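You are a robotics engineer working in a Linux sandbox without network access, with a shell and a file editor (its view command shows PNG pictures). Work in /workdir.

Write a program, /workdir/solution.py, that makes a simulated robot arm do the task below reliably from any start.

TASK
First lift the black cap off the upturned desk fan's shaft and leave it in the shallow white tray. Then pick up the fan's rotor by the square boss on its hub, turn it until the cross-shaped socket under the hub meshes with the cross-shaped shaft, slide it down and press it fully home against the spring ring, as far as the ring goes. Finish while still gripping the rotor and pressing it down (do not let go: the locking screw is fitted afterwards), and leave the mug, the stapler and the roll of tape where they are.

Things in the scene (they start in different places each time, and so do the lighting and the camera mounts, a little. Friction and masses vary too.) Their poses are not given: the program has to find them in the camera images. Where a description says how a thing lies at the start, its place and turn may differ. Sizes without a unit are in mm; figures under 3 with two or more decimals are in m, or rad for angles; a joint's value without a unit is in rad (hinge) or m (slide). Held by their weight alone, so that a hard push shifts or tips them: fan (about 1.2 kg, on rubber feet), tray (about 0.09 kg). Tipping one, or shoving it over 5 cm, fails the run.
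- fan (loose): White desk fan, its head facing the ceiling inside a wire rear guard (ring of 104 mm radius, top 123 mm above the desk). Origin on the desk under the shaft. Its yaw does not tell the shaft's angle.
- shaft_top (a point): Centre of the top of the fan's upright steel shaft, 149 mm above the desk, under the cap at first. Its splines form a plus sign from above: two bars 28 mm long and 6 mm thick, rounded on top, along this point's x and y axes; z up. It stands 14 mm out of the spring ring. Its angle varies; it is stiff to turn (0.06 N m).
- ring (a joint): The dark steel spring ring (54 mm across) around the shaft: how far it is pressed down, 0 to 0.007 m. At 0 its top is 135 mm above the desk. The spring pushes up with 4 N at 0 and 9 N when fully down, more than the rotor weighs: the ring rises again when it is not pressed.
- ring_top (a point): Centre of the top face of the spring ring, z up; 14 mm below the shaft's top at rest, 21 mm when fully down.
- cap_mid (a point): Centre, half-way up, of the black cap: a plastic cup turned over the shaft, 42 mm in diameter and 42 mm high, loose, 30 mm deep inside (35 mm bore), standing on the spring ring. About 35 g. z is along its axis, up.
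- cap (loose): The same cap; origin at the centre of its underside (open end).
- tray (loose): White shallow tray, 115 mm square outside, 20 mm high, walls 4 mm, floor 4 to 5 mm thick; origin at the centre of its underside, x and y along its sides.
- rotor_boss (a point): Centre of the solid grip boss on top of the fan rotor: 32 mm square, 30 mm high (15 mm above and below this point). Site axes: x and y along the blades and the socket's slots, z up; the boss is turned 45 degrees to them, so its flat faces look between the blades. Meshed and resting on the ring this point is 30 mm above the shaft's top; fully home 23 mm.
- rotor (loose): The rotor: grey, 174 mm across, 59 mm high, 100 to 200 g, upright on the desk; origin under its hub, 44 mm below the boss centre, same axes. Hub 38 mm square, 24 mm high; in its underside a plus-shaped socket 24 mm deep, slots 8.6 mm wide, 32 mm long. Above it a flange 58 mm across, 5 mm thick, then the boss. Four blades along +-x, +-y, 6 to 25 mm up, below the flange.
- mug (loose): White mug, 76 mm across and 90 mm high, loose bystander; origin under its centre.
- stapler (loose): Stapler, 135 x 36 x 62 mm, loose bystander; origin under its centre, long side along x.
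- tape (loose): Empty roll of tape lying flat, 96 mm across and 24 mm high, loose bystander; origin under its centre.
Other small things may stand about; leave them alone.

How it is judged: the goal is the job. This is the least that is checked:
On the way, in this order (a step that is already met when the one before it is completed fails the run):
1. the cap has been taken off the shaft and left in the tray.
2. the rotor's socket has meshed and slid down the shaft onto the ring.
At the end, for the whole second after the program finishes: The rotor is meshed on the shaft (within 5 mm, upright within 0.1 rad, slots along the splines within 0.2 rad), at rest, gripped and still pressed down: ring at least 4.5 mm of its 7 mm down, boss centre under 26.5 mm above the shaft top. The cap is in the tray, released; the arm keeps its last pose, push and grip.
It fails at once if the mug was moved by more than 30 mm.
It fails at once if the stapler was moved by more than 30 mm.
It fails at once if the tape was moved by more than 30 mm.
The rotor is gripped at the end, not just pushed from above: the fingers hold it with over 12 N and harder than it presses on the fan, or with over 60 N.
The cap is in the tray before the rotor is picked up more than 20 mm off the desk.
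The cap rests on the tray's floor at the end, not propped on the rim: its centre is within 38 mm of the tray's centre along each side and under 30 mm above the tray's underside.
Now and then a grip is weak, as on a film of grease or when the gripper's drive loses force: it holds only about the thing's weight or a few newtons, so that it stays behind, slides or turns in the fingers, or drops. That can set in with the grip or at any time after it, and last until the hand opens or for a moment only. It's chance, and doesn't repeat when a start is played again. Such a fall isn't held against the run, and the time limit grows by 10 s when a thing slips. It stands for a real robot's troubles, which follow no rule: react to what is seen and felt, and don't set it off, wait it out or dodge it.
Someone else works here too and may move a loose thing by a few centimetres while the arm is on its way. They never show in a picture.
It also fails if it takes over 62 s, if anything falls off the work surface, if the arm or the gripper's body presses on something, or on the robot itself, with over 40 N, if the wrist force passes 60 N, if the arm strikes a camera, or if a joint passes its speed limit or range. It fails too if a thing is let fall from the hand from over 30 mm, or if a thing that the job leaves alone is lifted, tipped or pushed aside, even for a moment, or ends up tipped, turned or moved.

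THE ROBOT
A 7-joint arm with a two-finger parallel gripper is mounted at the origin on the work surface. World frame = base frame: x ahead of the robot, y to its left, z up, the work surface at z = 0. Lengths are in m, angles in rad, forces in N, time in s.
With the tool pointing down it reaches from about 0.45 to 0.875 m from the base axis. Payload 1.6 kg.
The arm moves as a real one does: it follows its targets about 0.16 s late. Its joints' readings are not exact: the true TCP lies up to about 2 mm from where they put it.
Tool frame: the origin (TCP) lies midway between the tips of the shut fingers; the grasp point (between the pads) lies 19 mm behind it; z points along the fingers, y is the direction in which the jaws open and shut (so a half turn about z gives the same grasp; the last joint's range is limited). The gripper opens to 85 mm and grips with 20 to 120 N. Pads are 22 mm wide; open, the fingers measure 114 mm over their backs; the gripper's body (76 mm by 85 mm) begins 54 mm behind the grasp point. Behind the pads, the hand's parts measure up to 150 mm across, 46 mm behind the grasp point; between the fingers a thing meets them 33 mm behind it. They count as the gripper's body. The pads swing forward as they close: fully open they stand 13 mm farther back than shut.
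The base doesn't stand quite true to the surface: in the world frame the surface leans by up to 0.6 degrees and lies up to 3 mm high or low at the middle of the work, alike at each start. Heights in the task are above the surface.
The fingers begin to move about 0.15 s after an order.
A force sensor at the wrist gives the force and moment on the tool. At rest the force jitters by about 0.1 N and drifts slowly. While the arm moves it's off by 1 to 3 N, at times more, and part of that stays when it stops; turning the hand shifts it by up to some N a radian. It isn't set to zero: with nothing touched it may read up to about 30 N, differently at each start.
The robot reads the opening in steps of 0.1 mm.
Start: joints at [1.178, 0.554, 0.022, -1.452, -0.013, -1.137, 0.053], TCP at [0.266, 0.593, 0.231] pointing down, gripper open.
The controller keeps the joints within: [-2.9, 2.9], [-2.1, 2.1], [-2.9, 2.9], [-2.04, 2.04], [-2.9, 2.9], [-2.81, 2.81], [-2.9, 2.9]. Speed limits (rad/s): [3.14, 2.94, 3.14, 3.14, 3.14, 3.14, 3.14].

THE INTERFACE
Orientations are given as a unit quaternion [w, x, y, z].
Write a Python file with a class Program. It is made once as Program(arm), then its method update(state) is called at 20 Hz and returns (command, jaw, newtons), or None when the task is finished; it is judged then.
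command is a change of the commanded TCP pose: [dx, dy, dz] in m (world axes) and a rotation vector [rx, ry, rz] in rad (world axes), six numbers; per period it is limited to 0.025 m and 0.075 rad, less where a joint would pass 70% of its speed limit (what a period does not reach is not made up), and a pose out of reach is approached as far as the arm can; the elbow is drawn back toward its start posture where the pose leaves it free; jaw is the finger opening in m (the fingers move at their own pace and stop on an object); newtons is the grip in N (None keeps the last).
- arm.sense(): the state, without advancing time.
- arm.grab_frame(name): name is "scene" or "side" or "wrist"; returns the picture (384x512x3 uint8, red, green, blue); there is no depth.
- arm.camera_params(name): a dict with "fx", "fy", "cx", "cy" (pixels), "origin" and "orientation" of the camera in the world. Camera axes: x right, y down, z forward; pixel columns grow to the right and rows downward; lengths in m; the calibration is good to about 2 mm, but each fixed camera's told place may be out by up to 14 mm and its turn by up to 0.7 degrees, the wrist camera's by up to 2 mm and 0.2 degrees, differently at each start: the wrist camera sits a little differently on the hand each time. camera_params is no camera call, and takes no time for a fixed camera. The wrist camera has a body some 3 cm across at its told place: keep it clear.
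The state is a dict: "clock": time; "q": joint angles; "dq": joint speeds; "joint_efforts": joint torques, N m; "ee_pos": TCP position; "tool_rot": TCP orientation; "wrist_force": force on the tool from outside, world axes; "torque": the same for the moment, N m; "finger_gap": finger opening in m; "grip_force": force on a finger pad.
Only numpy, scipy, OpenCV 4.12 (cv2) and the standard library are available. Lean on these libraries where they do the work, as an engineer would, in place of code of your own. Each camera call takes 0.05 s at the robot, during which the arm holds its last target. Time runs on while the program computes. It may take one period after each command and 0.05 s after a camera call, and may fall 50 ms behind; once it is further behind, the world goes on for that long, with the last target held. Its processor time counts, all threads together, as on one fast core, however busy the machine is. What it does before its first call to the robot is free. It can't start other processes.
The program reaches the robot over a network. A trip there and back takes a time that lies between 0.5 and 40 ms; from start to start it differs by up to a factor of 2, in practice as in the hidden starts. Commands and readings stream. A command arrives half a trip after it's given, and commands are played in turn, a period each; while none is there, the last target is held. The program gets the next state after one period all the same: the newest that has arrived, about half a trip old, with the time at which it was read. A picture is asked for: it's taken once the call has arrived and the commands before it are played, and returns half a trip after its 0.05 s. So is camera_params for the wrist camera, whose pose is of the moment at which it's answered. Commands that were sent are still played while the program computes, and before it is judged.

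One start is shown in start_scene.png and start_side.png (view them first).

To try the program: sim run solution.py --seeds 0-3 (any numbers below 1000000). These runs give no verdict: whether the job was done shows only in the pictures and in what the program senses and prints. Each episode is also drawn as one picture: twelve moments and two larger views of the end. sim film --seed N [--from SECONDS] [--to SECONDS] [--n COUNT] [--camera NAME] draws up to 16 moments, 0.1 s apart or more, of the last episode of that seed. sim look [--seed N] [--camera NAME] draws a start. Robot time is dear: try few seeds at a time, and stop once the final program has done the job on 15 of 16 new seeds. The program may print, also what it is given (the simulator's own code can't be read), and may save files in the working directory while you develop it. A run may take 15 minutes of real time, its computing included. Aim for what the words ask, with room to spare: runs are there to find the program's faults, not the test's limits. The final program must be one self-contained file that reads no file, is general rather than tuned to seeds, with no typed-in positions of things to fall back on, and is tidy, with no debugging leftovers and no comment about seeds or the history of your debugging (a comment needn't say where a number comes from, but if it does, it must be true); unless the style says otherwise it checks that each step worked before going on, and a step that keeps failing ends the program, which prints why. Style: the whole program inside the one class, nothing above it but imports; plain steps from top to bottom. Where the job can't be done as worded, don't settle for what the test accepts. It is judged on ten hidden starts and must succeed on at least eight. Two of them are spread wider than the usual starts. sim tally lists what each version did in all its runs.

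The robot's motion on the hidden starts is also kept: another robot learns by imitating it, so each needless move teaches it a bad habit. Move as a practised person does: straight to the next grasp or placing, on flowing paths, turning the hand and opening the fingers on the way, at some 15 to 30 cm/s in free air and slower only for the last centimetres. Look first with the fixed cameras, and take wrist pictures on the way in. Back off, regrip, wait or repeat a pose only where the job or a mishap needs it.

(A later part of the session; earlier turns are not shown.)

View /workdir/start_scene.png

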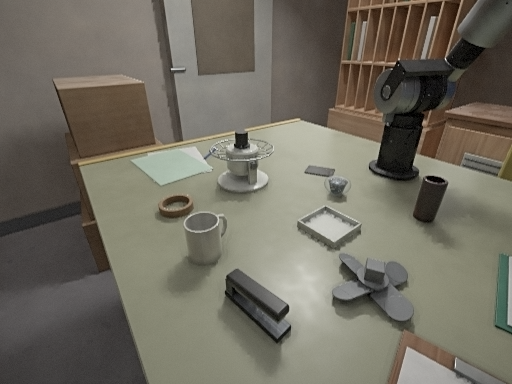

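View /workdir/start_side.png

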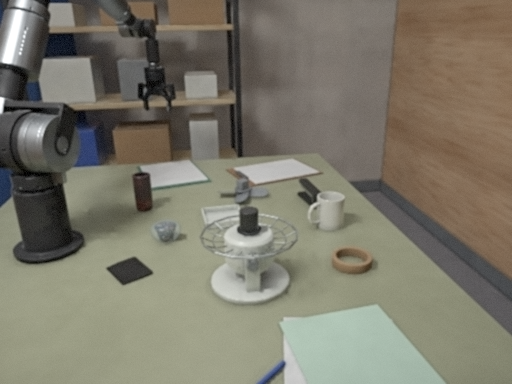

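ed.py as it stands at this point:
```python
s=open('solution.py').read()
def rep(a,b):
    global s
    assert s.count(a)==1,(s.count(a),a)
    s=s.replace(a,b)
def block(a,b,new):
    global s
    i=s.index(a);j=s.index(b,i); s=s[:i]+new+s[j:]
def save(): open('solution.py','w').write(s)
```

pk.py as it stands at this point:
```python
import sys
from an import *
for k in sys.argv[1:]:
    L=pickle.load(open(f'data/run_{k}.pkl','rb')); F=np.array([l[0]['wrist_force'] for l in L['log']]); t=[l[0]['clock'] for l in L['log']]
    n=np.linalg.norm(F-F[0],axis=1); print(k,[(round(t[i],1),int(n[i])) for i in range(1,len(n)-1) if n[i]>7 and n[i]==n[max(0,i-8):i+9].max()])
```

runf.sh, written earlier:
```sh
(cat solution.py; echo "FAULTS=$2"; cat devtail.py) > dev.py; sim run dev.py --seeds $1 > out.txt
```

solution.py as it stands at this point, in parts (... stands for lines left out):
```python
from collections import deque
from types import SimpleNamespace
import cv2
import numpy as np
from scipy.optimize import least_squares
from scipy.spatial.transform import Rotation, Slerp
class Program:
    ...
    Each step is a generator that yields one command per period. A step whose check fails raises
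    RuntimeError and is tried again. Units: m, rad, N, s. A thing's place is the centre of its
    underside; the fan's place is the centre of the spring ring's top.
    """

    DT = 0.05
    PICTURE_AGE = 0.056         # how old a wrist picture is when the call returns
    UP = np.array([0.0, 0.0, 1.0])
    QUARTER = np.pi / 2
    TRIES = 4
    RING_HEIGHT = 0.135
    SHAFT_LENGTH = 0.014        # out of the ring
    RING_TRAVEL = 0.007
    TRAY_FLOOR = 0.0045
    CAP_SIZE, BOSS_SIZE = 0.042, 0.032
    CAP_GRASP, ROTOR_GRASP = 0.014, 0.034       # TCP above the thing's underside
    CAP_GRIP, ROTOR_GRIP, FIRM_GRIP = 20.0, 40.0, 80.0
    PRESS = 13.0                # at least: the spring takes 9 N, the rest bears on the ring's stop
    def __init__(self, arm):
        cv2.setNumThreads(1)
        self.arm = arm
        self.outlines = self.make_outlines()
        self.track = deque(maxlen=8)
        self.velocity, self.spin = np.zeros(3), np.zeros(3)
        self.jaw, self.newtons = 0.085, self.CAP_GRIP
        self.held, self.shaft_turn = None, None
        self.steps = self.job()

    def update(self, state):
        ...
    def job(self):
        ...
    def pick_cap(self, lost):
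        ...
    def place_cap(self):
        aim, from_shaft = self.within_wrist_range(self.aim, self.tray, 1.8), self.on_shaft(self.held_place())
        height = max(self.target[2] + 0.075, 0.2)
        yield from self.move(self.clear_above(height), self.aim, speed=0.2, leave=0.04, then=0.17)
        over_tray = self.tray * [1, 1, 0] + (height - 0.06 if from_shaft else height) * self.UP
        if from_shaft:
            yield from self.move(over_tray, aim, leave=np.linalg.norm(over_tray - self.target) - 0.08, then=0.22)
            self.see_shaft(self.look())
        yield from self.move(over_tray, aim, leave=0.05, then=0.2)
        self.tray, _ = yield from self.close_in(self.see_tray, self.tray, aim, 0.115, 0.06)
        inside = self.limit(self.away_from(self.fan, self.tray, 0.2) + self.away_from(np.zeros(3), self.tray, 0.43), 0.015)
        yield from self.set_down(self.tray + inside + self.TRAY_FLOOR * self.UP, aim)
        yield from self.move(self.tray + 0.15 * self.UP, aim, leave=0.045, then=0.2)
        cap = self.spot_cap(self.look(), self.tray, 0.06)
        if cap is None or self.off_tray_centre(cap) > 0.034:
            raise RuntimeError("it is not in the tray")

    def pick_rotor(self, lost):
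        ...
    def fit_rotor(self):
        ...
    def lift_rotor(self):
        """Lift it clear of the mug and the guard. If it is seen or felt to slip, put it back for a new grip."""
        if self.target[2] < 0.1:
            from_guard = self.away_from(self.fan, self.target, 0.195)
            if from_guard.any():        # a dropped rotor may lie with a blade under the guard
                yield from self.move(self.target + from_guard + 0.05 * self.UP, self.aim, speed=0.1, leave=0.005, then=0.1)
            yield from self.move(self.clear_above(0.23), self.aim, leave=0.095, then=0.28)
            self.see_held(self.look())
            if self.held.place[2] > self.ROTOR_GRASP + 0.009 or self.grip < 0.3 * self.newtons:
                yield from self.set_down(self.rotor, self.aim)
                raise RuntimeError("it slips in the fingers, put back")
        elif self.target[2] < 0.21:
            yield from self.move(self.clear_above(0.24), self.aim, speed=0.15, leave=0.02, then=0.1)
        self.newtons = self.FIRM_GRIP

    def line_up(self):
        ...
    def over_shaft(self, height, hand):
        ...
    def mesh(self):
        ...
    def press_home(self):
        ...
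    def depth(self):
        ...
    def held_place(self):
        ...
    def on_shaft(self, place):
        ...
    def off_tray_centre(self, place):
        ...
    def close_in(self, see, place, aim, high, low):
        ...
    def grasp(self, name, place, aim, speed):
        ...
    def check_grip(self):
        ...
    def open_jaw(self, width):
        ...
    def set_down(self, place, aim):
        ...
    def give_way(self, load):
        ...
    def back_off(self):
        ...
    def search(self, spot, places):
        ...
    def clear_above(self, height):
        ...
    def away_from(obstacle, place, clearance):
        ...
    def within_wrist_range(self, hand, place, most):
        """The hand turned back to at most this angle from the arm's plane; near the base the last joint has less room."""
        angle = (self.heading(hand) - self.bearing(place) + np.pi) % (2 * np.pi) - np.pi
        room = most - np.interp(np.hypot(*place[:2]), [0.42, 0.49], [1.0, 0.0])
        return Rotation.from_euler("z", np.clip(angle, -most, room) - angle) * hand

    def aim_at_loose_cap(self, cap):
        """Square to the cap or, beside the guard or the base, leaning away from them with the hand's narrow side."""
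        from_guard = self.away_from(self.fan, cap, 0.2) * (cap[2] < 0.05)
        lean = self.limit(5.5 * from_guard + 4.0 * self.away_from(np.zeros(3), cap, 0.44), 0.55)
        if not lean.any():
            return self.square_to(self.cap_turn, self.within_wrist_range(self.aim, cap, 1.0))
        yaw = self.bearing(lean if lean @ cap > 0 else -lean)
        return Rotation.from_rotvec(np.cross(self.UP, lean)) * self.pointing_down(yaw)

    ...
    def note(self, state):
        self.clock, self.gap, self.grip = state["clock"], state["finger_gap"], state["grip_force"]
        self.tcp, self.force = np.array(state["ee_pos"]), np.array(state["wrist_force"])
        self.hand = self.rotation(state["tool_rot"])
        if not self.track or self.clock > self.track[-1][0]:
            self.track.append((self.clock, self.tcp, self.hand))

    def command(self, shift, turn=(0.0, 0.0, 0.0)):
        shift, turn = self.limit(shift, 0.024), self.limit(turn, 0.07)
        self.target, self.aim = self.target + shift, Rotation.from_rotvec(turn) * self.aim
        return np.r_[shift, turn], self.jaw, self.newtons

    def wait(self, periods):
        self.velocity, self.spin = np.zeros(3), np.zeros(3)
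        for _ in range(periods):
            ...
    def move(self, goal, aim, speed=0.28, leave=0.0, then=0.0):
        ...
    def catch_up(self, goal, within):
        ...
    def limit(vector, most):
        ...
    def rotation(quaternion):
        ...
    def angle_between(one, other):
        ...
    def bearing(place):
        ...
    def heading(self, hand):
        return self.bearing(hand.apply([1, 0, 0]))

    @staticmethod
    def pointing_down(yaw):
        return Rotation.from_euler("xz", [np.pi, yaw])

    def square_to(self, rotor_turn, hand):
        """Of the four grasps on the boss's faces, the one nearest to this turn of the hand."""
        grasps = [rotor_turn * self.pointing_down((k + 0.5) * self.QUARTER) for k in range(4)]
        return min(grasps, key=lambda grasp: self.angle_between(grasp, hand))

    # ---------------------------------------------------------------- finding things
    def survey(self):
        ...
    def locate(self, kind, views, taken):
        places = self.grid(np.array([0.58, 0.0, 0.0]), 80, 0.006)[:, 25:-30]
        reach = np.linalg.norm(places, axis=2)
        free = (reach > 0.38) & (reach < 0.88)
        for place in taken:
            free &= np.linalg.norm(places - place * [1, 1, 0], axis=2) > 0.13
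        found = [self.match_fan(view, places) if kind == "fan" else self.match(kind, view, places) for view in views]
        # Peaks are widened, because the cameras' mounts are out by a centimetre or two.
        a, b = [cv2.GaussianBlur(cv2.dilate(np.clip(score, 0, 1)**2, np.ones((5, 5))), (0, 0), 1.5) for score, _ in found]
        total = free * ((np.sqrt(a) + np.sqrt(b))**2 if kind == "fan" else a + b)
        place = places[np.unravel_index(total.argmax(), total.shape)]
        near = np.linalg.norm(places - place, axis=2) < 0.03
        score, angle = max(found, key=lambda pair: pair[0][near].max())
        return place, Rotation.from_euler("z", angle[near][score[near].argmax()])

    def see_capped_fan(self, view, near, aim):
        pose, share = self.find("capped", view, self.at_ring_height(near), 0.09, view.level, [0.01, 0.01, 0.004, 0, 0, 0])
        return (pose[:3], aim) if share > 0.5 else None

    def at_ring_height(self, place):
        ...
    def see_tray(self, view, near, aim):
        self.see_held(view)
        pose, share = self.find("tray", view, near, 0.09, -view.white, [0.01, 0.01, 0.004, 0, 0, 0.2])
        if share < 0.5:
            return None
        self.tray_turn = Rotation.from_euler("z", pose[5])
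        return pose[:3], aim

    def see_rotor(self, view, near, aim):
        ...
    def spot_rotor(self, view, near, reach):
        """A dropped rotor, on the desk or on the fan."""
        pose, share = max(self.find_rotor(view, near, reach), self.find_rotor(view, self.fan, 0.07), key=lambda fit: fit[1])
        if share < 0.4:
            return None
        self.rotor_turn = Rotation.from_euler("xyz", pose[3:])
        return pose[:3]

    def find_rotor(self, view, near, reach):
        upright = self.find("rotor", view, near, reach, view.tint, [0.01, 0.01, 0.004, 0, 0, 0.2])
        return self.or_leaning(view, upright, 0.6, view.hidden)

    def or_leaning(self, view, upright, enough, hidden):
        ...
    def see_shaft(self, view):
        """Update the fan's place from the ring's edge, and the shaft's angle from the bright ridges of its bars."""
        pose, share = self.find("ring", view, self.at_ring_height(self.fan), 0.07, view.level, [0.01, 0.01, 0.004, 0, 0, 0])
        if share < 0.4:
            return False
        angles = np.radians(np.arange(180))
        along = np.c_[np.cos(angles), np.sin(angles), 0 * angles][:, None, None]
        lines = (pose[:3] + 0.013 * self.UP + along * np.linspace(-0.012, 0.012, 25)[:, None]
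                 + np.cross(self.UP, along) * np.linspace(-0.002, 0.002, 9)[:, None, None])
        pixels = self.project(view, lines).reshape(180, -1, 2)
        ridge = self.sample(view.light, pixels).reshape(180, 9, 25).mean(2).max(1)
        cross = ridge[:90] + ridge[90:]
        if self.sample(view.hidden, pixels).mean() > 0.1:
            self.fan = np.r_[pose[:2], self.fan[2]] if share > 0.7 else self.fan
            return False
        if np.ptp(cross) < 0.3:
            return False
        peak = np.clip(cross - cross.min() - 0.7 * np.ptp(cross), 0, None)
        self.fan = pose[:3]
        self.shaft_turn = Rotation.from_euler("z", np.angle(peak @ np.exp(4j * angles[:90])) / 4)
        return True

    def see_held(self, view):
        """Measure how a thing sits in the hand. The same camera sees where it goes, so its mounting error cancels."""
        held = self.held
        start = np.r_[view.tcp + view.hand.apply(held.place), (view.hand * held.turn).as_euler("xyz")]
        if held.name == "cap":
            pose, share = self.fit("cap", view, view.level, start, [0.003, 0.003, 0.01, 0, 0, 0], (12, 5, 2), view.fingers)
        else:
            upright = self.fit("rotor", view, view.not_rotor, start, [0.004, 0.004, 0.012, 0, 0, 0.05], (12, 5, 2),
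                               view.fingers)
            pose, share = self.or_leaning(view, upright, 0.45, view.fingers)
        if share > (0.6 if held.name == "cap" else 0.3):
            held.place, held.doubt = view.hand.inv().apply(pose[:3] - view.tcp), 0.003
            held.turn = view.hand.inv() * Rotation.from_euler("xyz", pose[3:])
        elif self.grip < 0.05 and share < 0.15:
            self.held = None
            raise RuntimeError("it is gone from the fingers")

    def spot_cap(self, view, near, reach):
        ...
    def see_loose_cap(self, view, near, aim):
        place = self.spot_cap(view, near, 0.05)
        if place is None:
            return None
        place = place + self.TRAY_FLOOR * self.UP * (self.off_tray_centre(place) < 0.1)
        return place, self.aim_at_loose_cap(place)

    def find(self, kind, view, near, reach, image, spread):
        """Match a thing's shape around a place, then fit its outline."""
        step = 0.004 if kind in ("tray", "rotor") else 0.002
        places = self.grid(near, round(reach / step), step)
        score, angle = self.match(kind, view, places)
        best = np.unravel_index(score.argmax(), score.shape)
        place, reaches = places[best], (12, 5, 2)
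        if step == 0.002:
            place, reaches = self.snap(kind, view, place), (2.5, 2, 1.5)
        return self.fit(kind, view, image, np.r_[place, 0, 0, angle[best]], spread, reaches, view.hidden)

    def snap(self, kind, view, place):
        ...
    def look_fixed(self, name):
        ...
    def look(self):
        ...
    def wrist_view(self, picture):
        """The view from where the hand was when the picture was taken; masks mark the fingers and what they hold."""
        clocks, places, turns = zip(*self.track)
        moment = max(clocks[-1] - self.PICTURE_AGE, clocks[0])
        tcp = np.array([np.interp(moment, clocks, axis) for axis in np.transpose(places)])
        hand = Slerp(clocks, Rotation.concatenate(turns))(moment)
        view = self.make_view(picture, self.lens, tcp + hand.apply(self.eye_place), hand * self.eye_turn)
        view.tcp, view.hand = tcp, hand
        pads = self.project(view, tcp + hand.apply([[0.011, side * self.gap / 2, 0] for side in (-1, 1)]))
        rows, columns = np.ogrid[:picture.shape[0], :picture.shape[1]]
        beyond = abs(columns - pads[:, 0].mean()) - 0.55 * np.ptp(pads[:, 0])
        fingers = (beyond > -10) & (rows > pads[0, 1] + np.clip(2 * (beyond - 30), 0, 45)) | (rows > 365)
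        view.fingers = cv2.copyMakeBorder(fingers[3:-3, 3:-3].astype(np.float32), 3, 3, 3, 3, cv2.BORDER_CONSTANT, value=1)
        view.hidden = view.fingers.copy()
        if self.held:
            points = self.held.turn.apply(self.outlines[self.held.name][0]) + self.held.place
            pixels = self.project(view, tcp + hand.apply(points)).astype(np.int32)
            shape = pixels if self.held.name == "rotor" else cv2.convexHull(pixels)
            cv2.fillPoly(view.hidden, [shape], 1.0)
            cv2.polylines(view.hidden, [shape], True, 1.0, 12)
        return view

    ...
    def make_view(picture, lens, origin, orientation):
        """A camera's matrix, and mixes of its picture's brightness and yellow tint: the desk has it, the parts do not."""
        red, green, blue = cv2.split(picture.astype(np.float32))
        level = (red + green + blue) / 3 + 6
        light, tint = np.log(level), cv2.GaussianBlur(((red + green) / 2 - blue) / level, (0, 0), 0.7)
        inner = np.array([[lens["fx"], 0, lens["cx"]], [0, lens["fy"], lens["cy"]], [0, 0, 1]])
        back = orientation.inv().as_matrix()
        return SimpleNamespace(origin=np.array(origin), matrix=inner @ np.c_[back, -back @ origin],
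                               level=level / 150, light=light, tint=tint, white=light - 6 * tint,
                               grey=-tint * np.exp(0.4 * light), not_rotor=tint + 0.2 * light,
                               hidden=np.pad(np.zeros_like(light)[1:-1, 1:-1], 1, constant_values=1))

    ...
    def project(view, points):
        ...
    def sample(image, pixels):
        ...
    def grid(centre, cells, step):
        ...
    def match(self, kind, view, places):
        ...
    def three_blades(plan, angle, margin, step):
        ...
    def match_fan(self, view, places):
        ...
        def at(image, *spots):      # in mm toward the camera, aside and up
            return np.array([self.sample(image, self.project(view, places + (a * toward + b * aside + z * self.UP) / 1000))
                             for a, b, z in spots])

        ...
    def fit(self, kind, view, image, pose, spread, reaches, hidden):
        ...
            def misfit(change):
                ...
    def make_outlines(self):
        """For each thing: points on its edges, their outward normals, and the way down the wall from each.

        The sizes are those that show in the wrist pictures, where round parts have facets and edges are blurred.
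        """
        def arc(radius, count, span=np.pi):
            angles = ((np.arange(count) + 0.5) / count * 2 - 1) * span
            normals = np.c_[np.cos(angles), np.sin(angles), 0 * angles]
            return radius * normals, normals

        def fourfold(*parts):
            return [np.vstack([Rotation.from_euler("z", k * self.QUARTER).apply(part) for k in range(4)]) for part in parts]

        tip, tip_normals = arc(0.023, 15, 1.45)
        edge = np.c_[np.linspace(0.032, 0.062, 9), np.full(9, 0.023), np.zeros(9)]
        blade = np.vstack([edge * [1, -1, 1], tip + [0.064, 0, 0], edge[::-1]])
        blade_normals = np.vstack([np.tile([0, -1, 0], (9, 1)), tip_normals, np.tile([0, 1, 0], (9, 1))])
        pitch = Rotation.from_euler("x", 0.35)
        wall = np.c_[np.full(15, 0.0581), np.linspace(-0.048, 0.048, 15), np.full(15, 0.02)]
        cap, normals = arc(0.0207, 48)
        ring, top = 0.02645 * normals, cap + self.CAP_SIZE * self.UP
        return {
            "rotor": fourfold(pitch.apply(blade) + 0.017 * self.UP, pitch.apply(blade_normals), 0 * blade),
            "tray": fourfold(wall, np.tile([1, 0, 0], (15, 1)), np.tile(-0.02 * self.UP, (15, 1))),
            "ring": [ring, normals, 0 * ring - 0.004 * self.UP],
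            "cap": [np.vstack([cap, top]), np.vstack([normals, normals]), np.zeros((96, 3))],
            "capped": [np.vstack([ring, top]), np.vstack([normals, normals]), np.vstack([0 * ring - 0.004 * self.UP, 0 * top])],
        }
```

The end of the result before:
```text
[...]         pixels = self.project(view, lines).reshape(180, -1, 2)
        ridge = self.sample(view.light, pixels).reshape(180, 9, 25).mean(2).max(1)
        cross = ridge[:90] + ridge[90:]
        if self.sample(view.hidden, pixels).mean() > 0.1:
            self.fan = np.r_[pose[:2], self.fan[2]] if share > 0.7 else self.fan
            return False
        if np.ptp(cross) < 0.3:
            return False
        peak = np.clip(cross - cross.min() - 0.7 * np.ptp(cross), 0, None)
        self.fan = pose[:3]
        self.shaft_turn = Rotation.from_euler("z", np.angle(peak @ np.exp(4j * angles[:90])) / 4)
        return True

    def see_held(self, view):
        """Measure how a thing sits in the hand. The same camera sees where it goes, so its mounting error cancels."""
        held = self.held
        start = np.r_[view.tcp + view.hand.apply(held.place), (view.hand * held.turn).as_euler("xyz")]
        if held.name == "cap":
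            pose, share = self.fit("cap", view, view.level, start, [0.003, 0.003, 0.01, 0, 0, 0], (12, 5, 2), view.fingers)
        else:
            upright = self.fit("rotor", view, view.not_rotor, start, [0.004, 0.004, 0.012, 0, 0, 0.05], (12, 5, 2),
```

```bash
cd /workdir; python3 - <<'E'
from ed import *
rep('''        inside = self.limit(self.away_from(self.fan, self.tray, 0.2) + self.away_from(np.zeros(3), self.tray, 0.43), 0.015)
        yield from self.set_down(self.tray + inside + self.TRAY_FLOOR * self.UP, aim)
''','''        room = self.away_from(self.fan, self.tray, 0.2) + self.away_from(self.BASE, self.tray, 0.43)
        yield from self.set_down(self.tray + self.limit(room, 0.015) + self.TRAY_FLOOR * self.UP, aim)
''')
rep("self.away_from(np.zeros(3), cap","self.away_from(self.BASE, cap")
rep("    UP = np.array([0.0, 0.0, 1.0])\n","    BASE, UP = np.zeros(3), np.array([0.0, 0.0, 1.0])\n")
rep('''                yield from self.move(self.target + from_guard + 0.05 * self.UP, self.aim, speed=0.1, leave=0.005, then=0.1)
''','''                beside = self.target + from_guard + 0.05 * self.UP
                yield from self.move(beside, self.aim, speed=0.1, leave=0.005, then=0.1)
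''')
rep("The hand turned back to at most this angle from the arm's plane; near the base the last joint has less room.","The hand turned back to at most this angle from the arm's plane, or less near the base.")
rep('''        a, b = [cv2.GaussianBlur(cv2.dilate(np.clip(score, 0, 1)**2, np.ones((5, 5))), (0, 0), 1.5) for score, _ in found]''',
'''        a, b = [cv2.GaussianBlur(cv2.dilate(np.clip(score, 0, 1)**2, np.ones((5, 5))), (0, 0), 1.5)
                for score, _ in found]''')
rep('''        places = self.grid(np.array([0.58, 0.0, 0.0]), 80, 0.006)[:, 25:-30]
''','''        """The best place for a thing anywhere on the desk in front of the arm, clear of the places taken."""
        places = self.grid(np.array([0.58, 0.0, 0.0]), 80, 0.006)[:, 25:-30]
''')
rep('''self.find("capped", view, self.at_ring_height(near), 0.09, view.level, [0.01, 0.01, 0.004, 0, 0, 0])''','''self.find("capped", view, self.at_ring_height(near), 0.09)''')
rep('''self.find("ring", view, self.at_ring_height(self.fan), 0.07, view.level, [0.01, 0.01, 0.004, 0, 0, 0])''','''self.find("ring", view, self.at_ring_height(self.fan), 0.07)''')
rep('''self.find("tray", view, near, 0.09, -view.white, [0.01, 0.01, 0.004, 0, 0, 0.2])''','''self.find("tray", view, near, 0.09)''')
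rep('''        upright = self.find("rotor", view, near, reach, view.tint, [0.01, 0.01, 0.004, 0, 0, 0.2])
        return self.or_leaning(view, upright, 0.6, view.hidden)''','''        return self.or_leaning(view, self.find("rotor", view, near, reach), 0.6, view.hidden)''')
block("    def find(self","    def snap(",'''    def find(self, kind, view, near, reach):
        """Match a thing's shape around a place, then fit its outline."""
        is_round = kind in ("ring", "capped")
        step = 0.002 if is_round else 0.004
        places = self.grid(near, round(reach / step), step)
        score, angle = self.match(kind, view, places)
        best = np.unravel_index(score.argmax(), score.shape)
        if is_round:
            pose = np.r_[self.snap(kind, view, places[best]), 0, 0, 0]
            return self.fit(kind, view, view.level, pose, [0.01, 0.01, 0.004, 0, 0, 0], (2.5, 2, 1.5), view.hidden)
        image, pose = view.tint if kind == "rotor" else -view.white, np.r_[places[best], 0, 0, angle[best]]
        return self.fit(kind, view, image, pose, [0.01, 0.01, 0.004, 0, 0, 0.2], (12, 5, 2), view.hidden)

''')
rep('''        pose, share = max(self.find_rotor(view, near, reach), self.find_rotor(view, self.fan, 0.07), key=lambda fit: fit[1])
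''','''        fits = self.find_rotor(view, near, reach), self.find_rotor(view, self.fan, 0.07)
        pose, share = max(fits, key=lambda fit: fit[1])
''')
rep('''            pose, share = self.fit("cap", view, view.level, start, [0.003, 0.003, 0.01, 0, 0, 0], (12, 5, 2), view.fingers)''',
'''            pose, share = self.fit("cap", view, view.level, start, [0.003, 0.003, 0.01, 0, 0, 0], (12, 5, 2),
                                   view.fingers)''')
rep("cv2.copyMakeBorder(fingers[3:-3, 3:-3].astype(np.float32), 3, 3, 3, 3, cv2.BORDER_CONSTANT, value=1)","np.pad(fingers[3:-3, 3:-3].astype(np.float32), 3, constant_values=1)")
rep("A camera's matrix, and mixes of its picture's brightness and yellow tint: the desk has it, the parts do not.","A camera's matrix, and mixes of brightness and yellow tint: the desk is tinted, the parts are not.")
rep('''            return np.array([self.sample(image, self.project(view, places + (a * toward + b * aside + z * self.UP) / 1000))
                             for a, b, z in spots])''','''            points = [places + (a * toward + b * aside + z * self.UP) / 1000 for a, b, z in spots]
            return np.array([self.sample(image, self.project(view, point)) for point in points])''')
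rep('''            return [np.vstack([Rotation.from_euler("z", k * self.QUARTER).apply(part) for k in range(4)]) for part in parts]''',
'''            turns = [Rotation.from_euler("z", k * self.QUARTER) for k in range(4)]
            return [np.vstack([turn.apply(part) for turn in turns]) for part in parts]''')
rep('''        ring, top = 0.02645 * normals, cap + self.CAP_SIZE * self.UP
''','''        ring, top = 0.02645 * normals, cap + self.CAP_SIZE * self.UP
        ring_wall = np.tile(-0.004 * self.UP, (48, 1))
''')
rep("[ring, normals, 0 * ring - 0.004 * self.UP]","[ring, normals, ring_wall]")
rep("np.vstack([0 * ring - 0.004 * self.UP, 0 * top])","np.vstack([ring_wall, 0 * top])")
rep("def square_to(self, rotor_turn, hand):","def square_to(self, turn, hand):")
rep("grasps = [rotor_turn * self","grasps = [turn * self")
rep("Of the four grasps on the boss's faces, the one","Of the four grasps on a square at 45 degrees to this turn (as the boss is), the one")
rep("the one nearest to this turn of the hand.","the one nearest the hand.")
rep('''        self.jaw, self.newtons = 0.085, self.CAP_GRIP
        self.held, self.shaft_turn = None, None
''','''        self.jaw, self.newtons = 0.085, self.CAP_GRIP
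        self.held = None            # name, width, place and turn in the tool frame, and doubt about its height
        self.shaft_turn = None      # until the bare shaft has been seen
''')
rep('''    def command(self, shift, turn=(0.0, 0.0, 0.0)):
''','''    def command(self, shift, turn=(0.0, 0.0, 0.0)):
        """One period's command. `target` and `aim` are the commanded pose; `tcp` and `hand` the measured one."""
''')
save()
E
awk 'length>120{print FILENAME": "FNR": "length}' solution.py
cat >> devtail.py <<'E'
_P4=Program
class Program(_P4):
    did=set()
    def F(s,k):
        if not s.L['fixed']: return None
        v=FAULTS.get('%.4f'%abs(s.L['fixed'][0][1]['origin'][0]),{}).get(k)
        return None if k in s.did else v
    def line_up(s):
        if s.F('fanshift'): s.fan=s.fan+s.F('fanshift'); s.did.add('fanshift')
        yield from super().line_up()
    def see_shaft(s,v):
        r=super().see_shaft(v)
        if r and s.held and s.held.name=='rotor' and s.F('err'):
            e=s.F('err'); s.did.add('err'); s.fan=s.fan+[e[0],e[1],0]; s.shaft_turn=Rotation.from_euler('z',e[2])*s.shaft_turn
        return r
    def see_rotor(s,*a):
        r=super().see_rotor(*a)
        if r and s.F('rotshift'): r=(r[0]+s.F('rotshift'),r[1]); s.did.add('rotshift')
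        return r
    def note(s,st):
        super().note(st)
        for k,on in(('weakgrasp',s.newtons==40),('weaklift',s.newtons==40 and s.held is not None),('weakcap',s.newtons==20)):
            if s.F(k) and on and s.jaw==0: s.grip=min(s.grip,3.); s.seen=k
            elif s.F(k) and getattr(s,'seen',0)==k and s.jaw>0: s.did.add(k)
E
bash runf.sh 8-11 "{'0.9642':dict(fanshift=[.03,0,0],weakgrasp=1),'0.9289':dict(err=[.0025,0,0],weaklift=1),'0.9293':dict(err=[0,0,.2],rotshift=[.02,.02,0]),'0.9195':dict(err=[.005,.005,.1],weakcap=1)}"; grep -v "^       \|drawn" out.txt;  python3 pk.py $(grep -o 'log 0.*' out.txt | cut -c5-)
```

```text
seed 8: ran (26.26 s, 0.06 s of it while the program computed)
  peaks (forces smoothed over 0.04 s; joint_speed as a share of its limit): {'wrist_N': 15.31, 'joint_speed': 0.2}; upsets: ['tray was moved 16 mm at 5.2 s']
  printed:
    rough [0.508 0.27  0.135] [ 0.496 -0.12   0.   ] [ 0.586 -0.312  0.   ]
    1.80 v0 capped [495.  272.4 135.3] [0. 0. 0.] 0.94 24ms
    2.21 v1 capped [494.2 273.3 135.2] [0. 0. 0.] 0.96 15ms
    4.17 v2 ring [494.1 274.8 135.3] [0. 0. 0.] 0.96 27ms
    5.42 v3 cap [493.9 -88.8 147.7] [-0.002 -0.002 -0.001] 0.94 31ms
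    5.42 v3 tray [505.7 -94.2  -4.5] [0.    0.    0.032] 1.00 35ms
    5.88 v4 cap [ 499.2 -103.9   76.5] [-0.001 -0.001 -0.001] 0.97 15ms
    5.88 v4 tray [505.6 -94.1  -3.9] [0.    0.    0.031] 1.00 19ms
    9.01 v6 rotor [ 587.2 -296.1   -3.4] [0.    0.    0.941] 0.88 33ms
    9.47 v7 rotor [ 587.  -295.2   -4.4] [0.    0.    0.945] 0.88 29ms
    11.0 s, rotor: the grip is weak, gripping again
    12.19 v8 rotor [ 586.5 -293.2   71.9] [-0.     0.    -0.626] 0.68 27ms
    14.66 v9 rotor [477.2 226.1 209.1] [ 0.002 -0.002 -0.141] 0.71 23ms
    14.66 v9 ring [498.5 275.7 127. ] [0. 0. 0.] 0.56 27ms
    14.92 v10 rotor [481.9 237.6 203.3] [-0.001  0.001 -0.136] 0.61 24ms
    14.92 v10 ring [510.3 271.5 131.1] [0. 0. 0.] 0.82 31ms
    16.68 v11 rotor [511.4 271.8 151. ] [ 0.001 -0.003 -0.084] 0.69 39ms
    17.48 v12 rotor [510.  271.3 150.8] [ 0.    -0.001 -0.098] 0.68 27ms
    18.29 v13 rotor [509.8 273.3 150.8] [ 0.002 -0.001  0.   ] 0.64 31ms
    19.10 v14 rotor [510.3 273.4 150.5] [ 0.001 -0.002 -0.102] 0.57 24ms
    19.2 s, rotor: the socket does not mesh
    20.27 v15 rotor [469.1 235.4 205.2] [ 0.001 -0.002 -0.083] 0.59 19ms
    20.27 v15 ring [494.4 274.5 135.3] [0. 0. 0.] 1.00 15ms
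    20.58 v16 rotor [465.6 236.8 199.8] [-0.001  0.001 -0.086] 0.60 39ms
    20.58 v16 ring [494.1 274.4 135.3] [0. 0. 0.] 1.00 24ms
    23.90 v17 rotor [494.7 274.6 129.8] [ 0.001 -0.002 -0.124] 0.56 23ms
    Done: the cap is in the tray, and the rotor is gripped and pressed home.
    log 0.9642
    after: load 14.3..16.1 grip 86
seed 9: ran (24.35 s, 0.06 s of it while the program computed)
  peaks (forces smoothed over 0.04 s; joint_speed as a share of its limit): {'wrist_N': 23.24, 'joint_speed': 0.22}; upsets: ['tray was moved 22 mm at 5.9 s']
  printed:
    rough [ 0.424 -0.096  0.135] [ 0.634 -0.084  0.   ] [0.46  0.204 0.   ]
    3.06 v0 capped [ 426.8 -102.8  131.1] [0. 0. 0.] 1.00 23ms
    3.52 v1 capped [ 427.  -101.3  128.2] [0. 0. 0.] 1.00 24ms
    5.44 v2 ring [ 429.1 -102.2  134.1] [0. 0. 0.] 0.90 18ms
    6.06 v3 cap [601.8 -84.8 146. ] [-0.    -0.001  0.001] 0.88 27ms
    6.06 v3 tray [628.4 -99.4  -5.8] [0.    0.    0.067] 1.00 31ms
    6.47 v4 cap [628.  -88.6  80. ] [-0.    -0.004  0.   ] 0.94 31ms
    6.47 v4 tray [627.7 -99.1  -4.1] [0.    0.    0.064] 1.00 47ms
    10.04 v6 rotor [469.8 198.   -0.2] [0.    0.    0.262] 0.70 45ms
    10.51 v7 rotor [469.9 199.2  -0.4] [0.   0.   0.26] 0.81 34ms
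    12.07 v8 rotor [469.9 199.3  61. ] [-0.002 -0.001 -1.305] 0.73 27ms
    14.4 s, rotor: it slips in the fingers, put back
    14.94 v9 rotor [469.8 199.3   1.7] [0.    0.    0.258] 0.77 35ms
    15.46 v10 rotor [469.8 199.1  -0.1] [0.   0.   0.26] 0.84 35ms
    17.02 v11 rotor [469.1 199.   58.4] [-0.003  0.001 -1.309] 0.75 28ms
    18.48 v12 rotor [427.9 -33.8 203.8] [-0.     0.001 -2.28 ] 0.66 27ms
    18.48 v12 ring [ 427.4 -102.1  133.4] [0. 0. 0.] 0.94 27ms
    21.99 v13 rotor [ 428.8 -101.8  125.5] [ 0.002  0.003 -2.293] 0.54 23ms
    Done: the cap is in the tray, and the rotor is gripped and pressed home.
    log 0.9289
    after: load 23.0..23.7 grip 87
seed 10: ran (20.49 s, 0.06 s of it while the program computed)
  peaks (forces smoothed over 0.04 s; joint_speed as a share of its limit): {'wrist_N': 17.72, 'joint_speed': 0.17}
  printed:
    rough [0.604 0.252 0.135] [0.634 0.    0.   ] [ 0.502 -0.33   0.   ]
    2.04 v0 capped [599.8 242.  133.9] [0. 0. 0.] 0.76 27ms
    2.45 v1 capped [599.8 240.1 133.1] [0. 0. 0.] 0.70 15ms
    4.36 v2 ring [599.2 241.8 135.5] [0. 0. 0.] 0.73 19ms
    5.12 v3 cap [628.7  26.9 148.1] [-0.001 -0.004 -0.002] 0.94 35ms
    5.12 v3 tray [635.6 -19.6  -4.4] [0.    0.    0.082] 1.00 35ms
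    5.53 v4 cap [632.1  -3.2  82.6] [-0.    -0.001  0.001] 1.00 11ms
    5.53 v4 tray [635.7 -21.4  -6.7] [0.    0.    0.082] 0.92 24ms
    8.87 v6 rotor [ 503.3 -345.2   -5.5] [0.    0.    1.007] 0.86 31ms
    9.38 v7 rotor [ 502.9 -345.2   -4. ] [0.    0.    1.004] 0.73 19ms
    9.68 v8 rotor [ 503.3 -345.4   -5.2] [0.    0.    1.003] 0.72 19ms
    11.24 v9 rotor [ 502.7 -342.6   68.2] [ 0.002  0.    -0.574] 0.78 23ms
    13.75 v10 rotor [554.9 190.6 206. ] [ 0.001 -0.001 -0.02 ] 0.66 27ms
    13.75 v10 ring [599.3 240.5 135.4] [0. 0. 0.] 0.85 23ms
    15.82 v11 rotor [600.3 239.9 146.5] [-0.    -0.001  0.186] 0.55 24ms
    18.13 v12 rotor [600.1 239.8 128.7] [ 0.    -0.001  0.267] 0.57 27ms
    Done: the cap is in the tray, and the rotor is gripped and pressed home.
    log 0.9293
    after: load 18.1..18.8 grip 86
seed 11: ran (27.64 s, 0.05 s of it while the program computed)
  peaks (forces smoothed over 0.04 s; joint_speed as a share of its limit): {'wrist_N': 19.82, 'joint_speed': 0.18}
  printed:
    rough [0.448 0.258 0.135] [0.466 0.006 0.   ] [ 0.448 -0.216  0.   ]
    1.68 v0 capped [445.3 240.4 132. ] [0. 0. 0.] 0.94 23ms
    2.14 v1 capped [444.4 242.3 133.2] [0. 0. 0.] 0.90 31ms
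    3.7 s, cap: the grip is weak, gripping again
    5.20 v2 ring [444.1 243.5 132.8] [0. 0. 0.] 0.77 27ms
    5.92 v3 cap [463.9  36.5 152.5] [-0.    -0.003 -0.   ] 0.91 15ms
    5.92 v3 tray [468.    7.2  -6.1] [0.    0.    0.011] 1.00 20ms
    6.38 v4 cap [466.7  11.3  75.4] [ 0.001 -0.001  0.002] 1.00 19ms
    6.38 v4 tray [467.6   9.8  -7. ] [0.    0.    0.011] 1.00 27ms
    9.31 v6 rotor [ 447.9 -210.8   -6.1] [0.    0.    0.813] 0.70 43ms
    9.77 v7 rotor [ 447.7 -210.1   -6.2] [0.    0.    0.819] 0.78 23ms
    11.2 s, rotor: it slipped out of the fingers
    12.32 v8 rotor [ 444.9 -209.6   -6.2] [0.    0.    0.811] 0.84 36ms
    12.78 v9 rotor [ 445.  -209.4   -6.4] [0.    0.    0.812] 0.80 31ms
    14.40 v10 rotor [ 444.2 -209.    70.1] [ 0.001  0.001 -0.761] 0.71 40ms
    16.42 v11 rotor [436.5 175.6 202.6] [ 0.    -0.     0.634] 0.76 24ms
    16.42 v11 ring [445.  243.7 134. ] [0. 0. 0.] 0.98 20ms
    18.27 v12 rotor [450.4 248.8 148.3] [-0.001 -0.001  0.754] 0.68 27ms
    19.08 v13 rotor [450.2 248.7 148.6] [-0.001 -0.002  0.741] 0.72 19ms
    19.89 v14 rotor [450.2 250.4 148.6] [-0.001 -0.004  0.838] 0.70 28ms
    20.70 v15 rotor [450.1 250.2 148.4] [-0.001 -0.003  0.73 ] 0.72 19ms
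    20.9 s, rotor: the socket does not mesh
    21.92 v16 rotor [448.7 192.6 206.5] [-0.001  0.     0.759] 0.67 31ms
    21.92 v16 ring [445.5 242.5 134.7] [0. 0. 0.] 0.89 23ms
    25.28 v17 rotor [446.2 243.1 127.7] [-0.    -0.002  0.654] 0.67 28ms
    Done: the cap is in the tray, and the rotor is gripped and pressed home.
    log 0.9195
    after: load 19.8..21.2 grip 87
4 run
0.9642 [(7.3, 13), (11.5, 9), (16.3, 18), (17.0, 11), (17.9, 14), (19.4, 10), (23.7, 15)]
0.9289 [(7.9, 7), (11.5, 14), (14.2, 17), (16.4, 17)]
0.9293 [(6.7, 13), (16.2, 10), (17.9, 16)]
0.9195 [(7.5, 20), (10.7, 18), (13.7, 18), (17.9, 15), (19.5, 15), (20.5, 10)]
```

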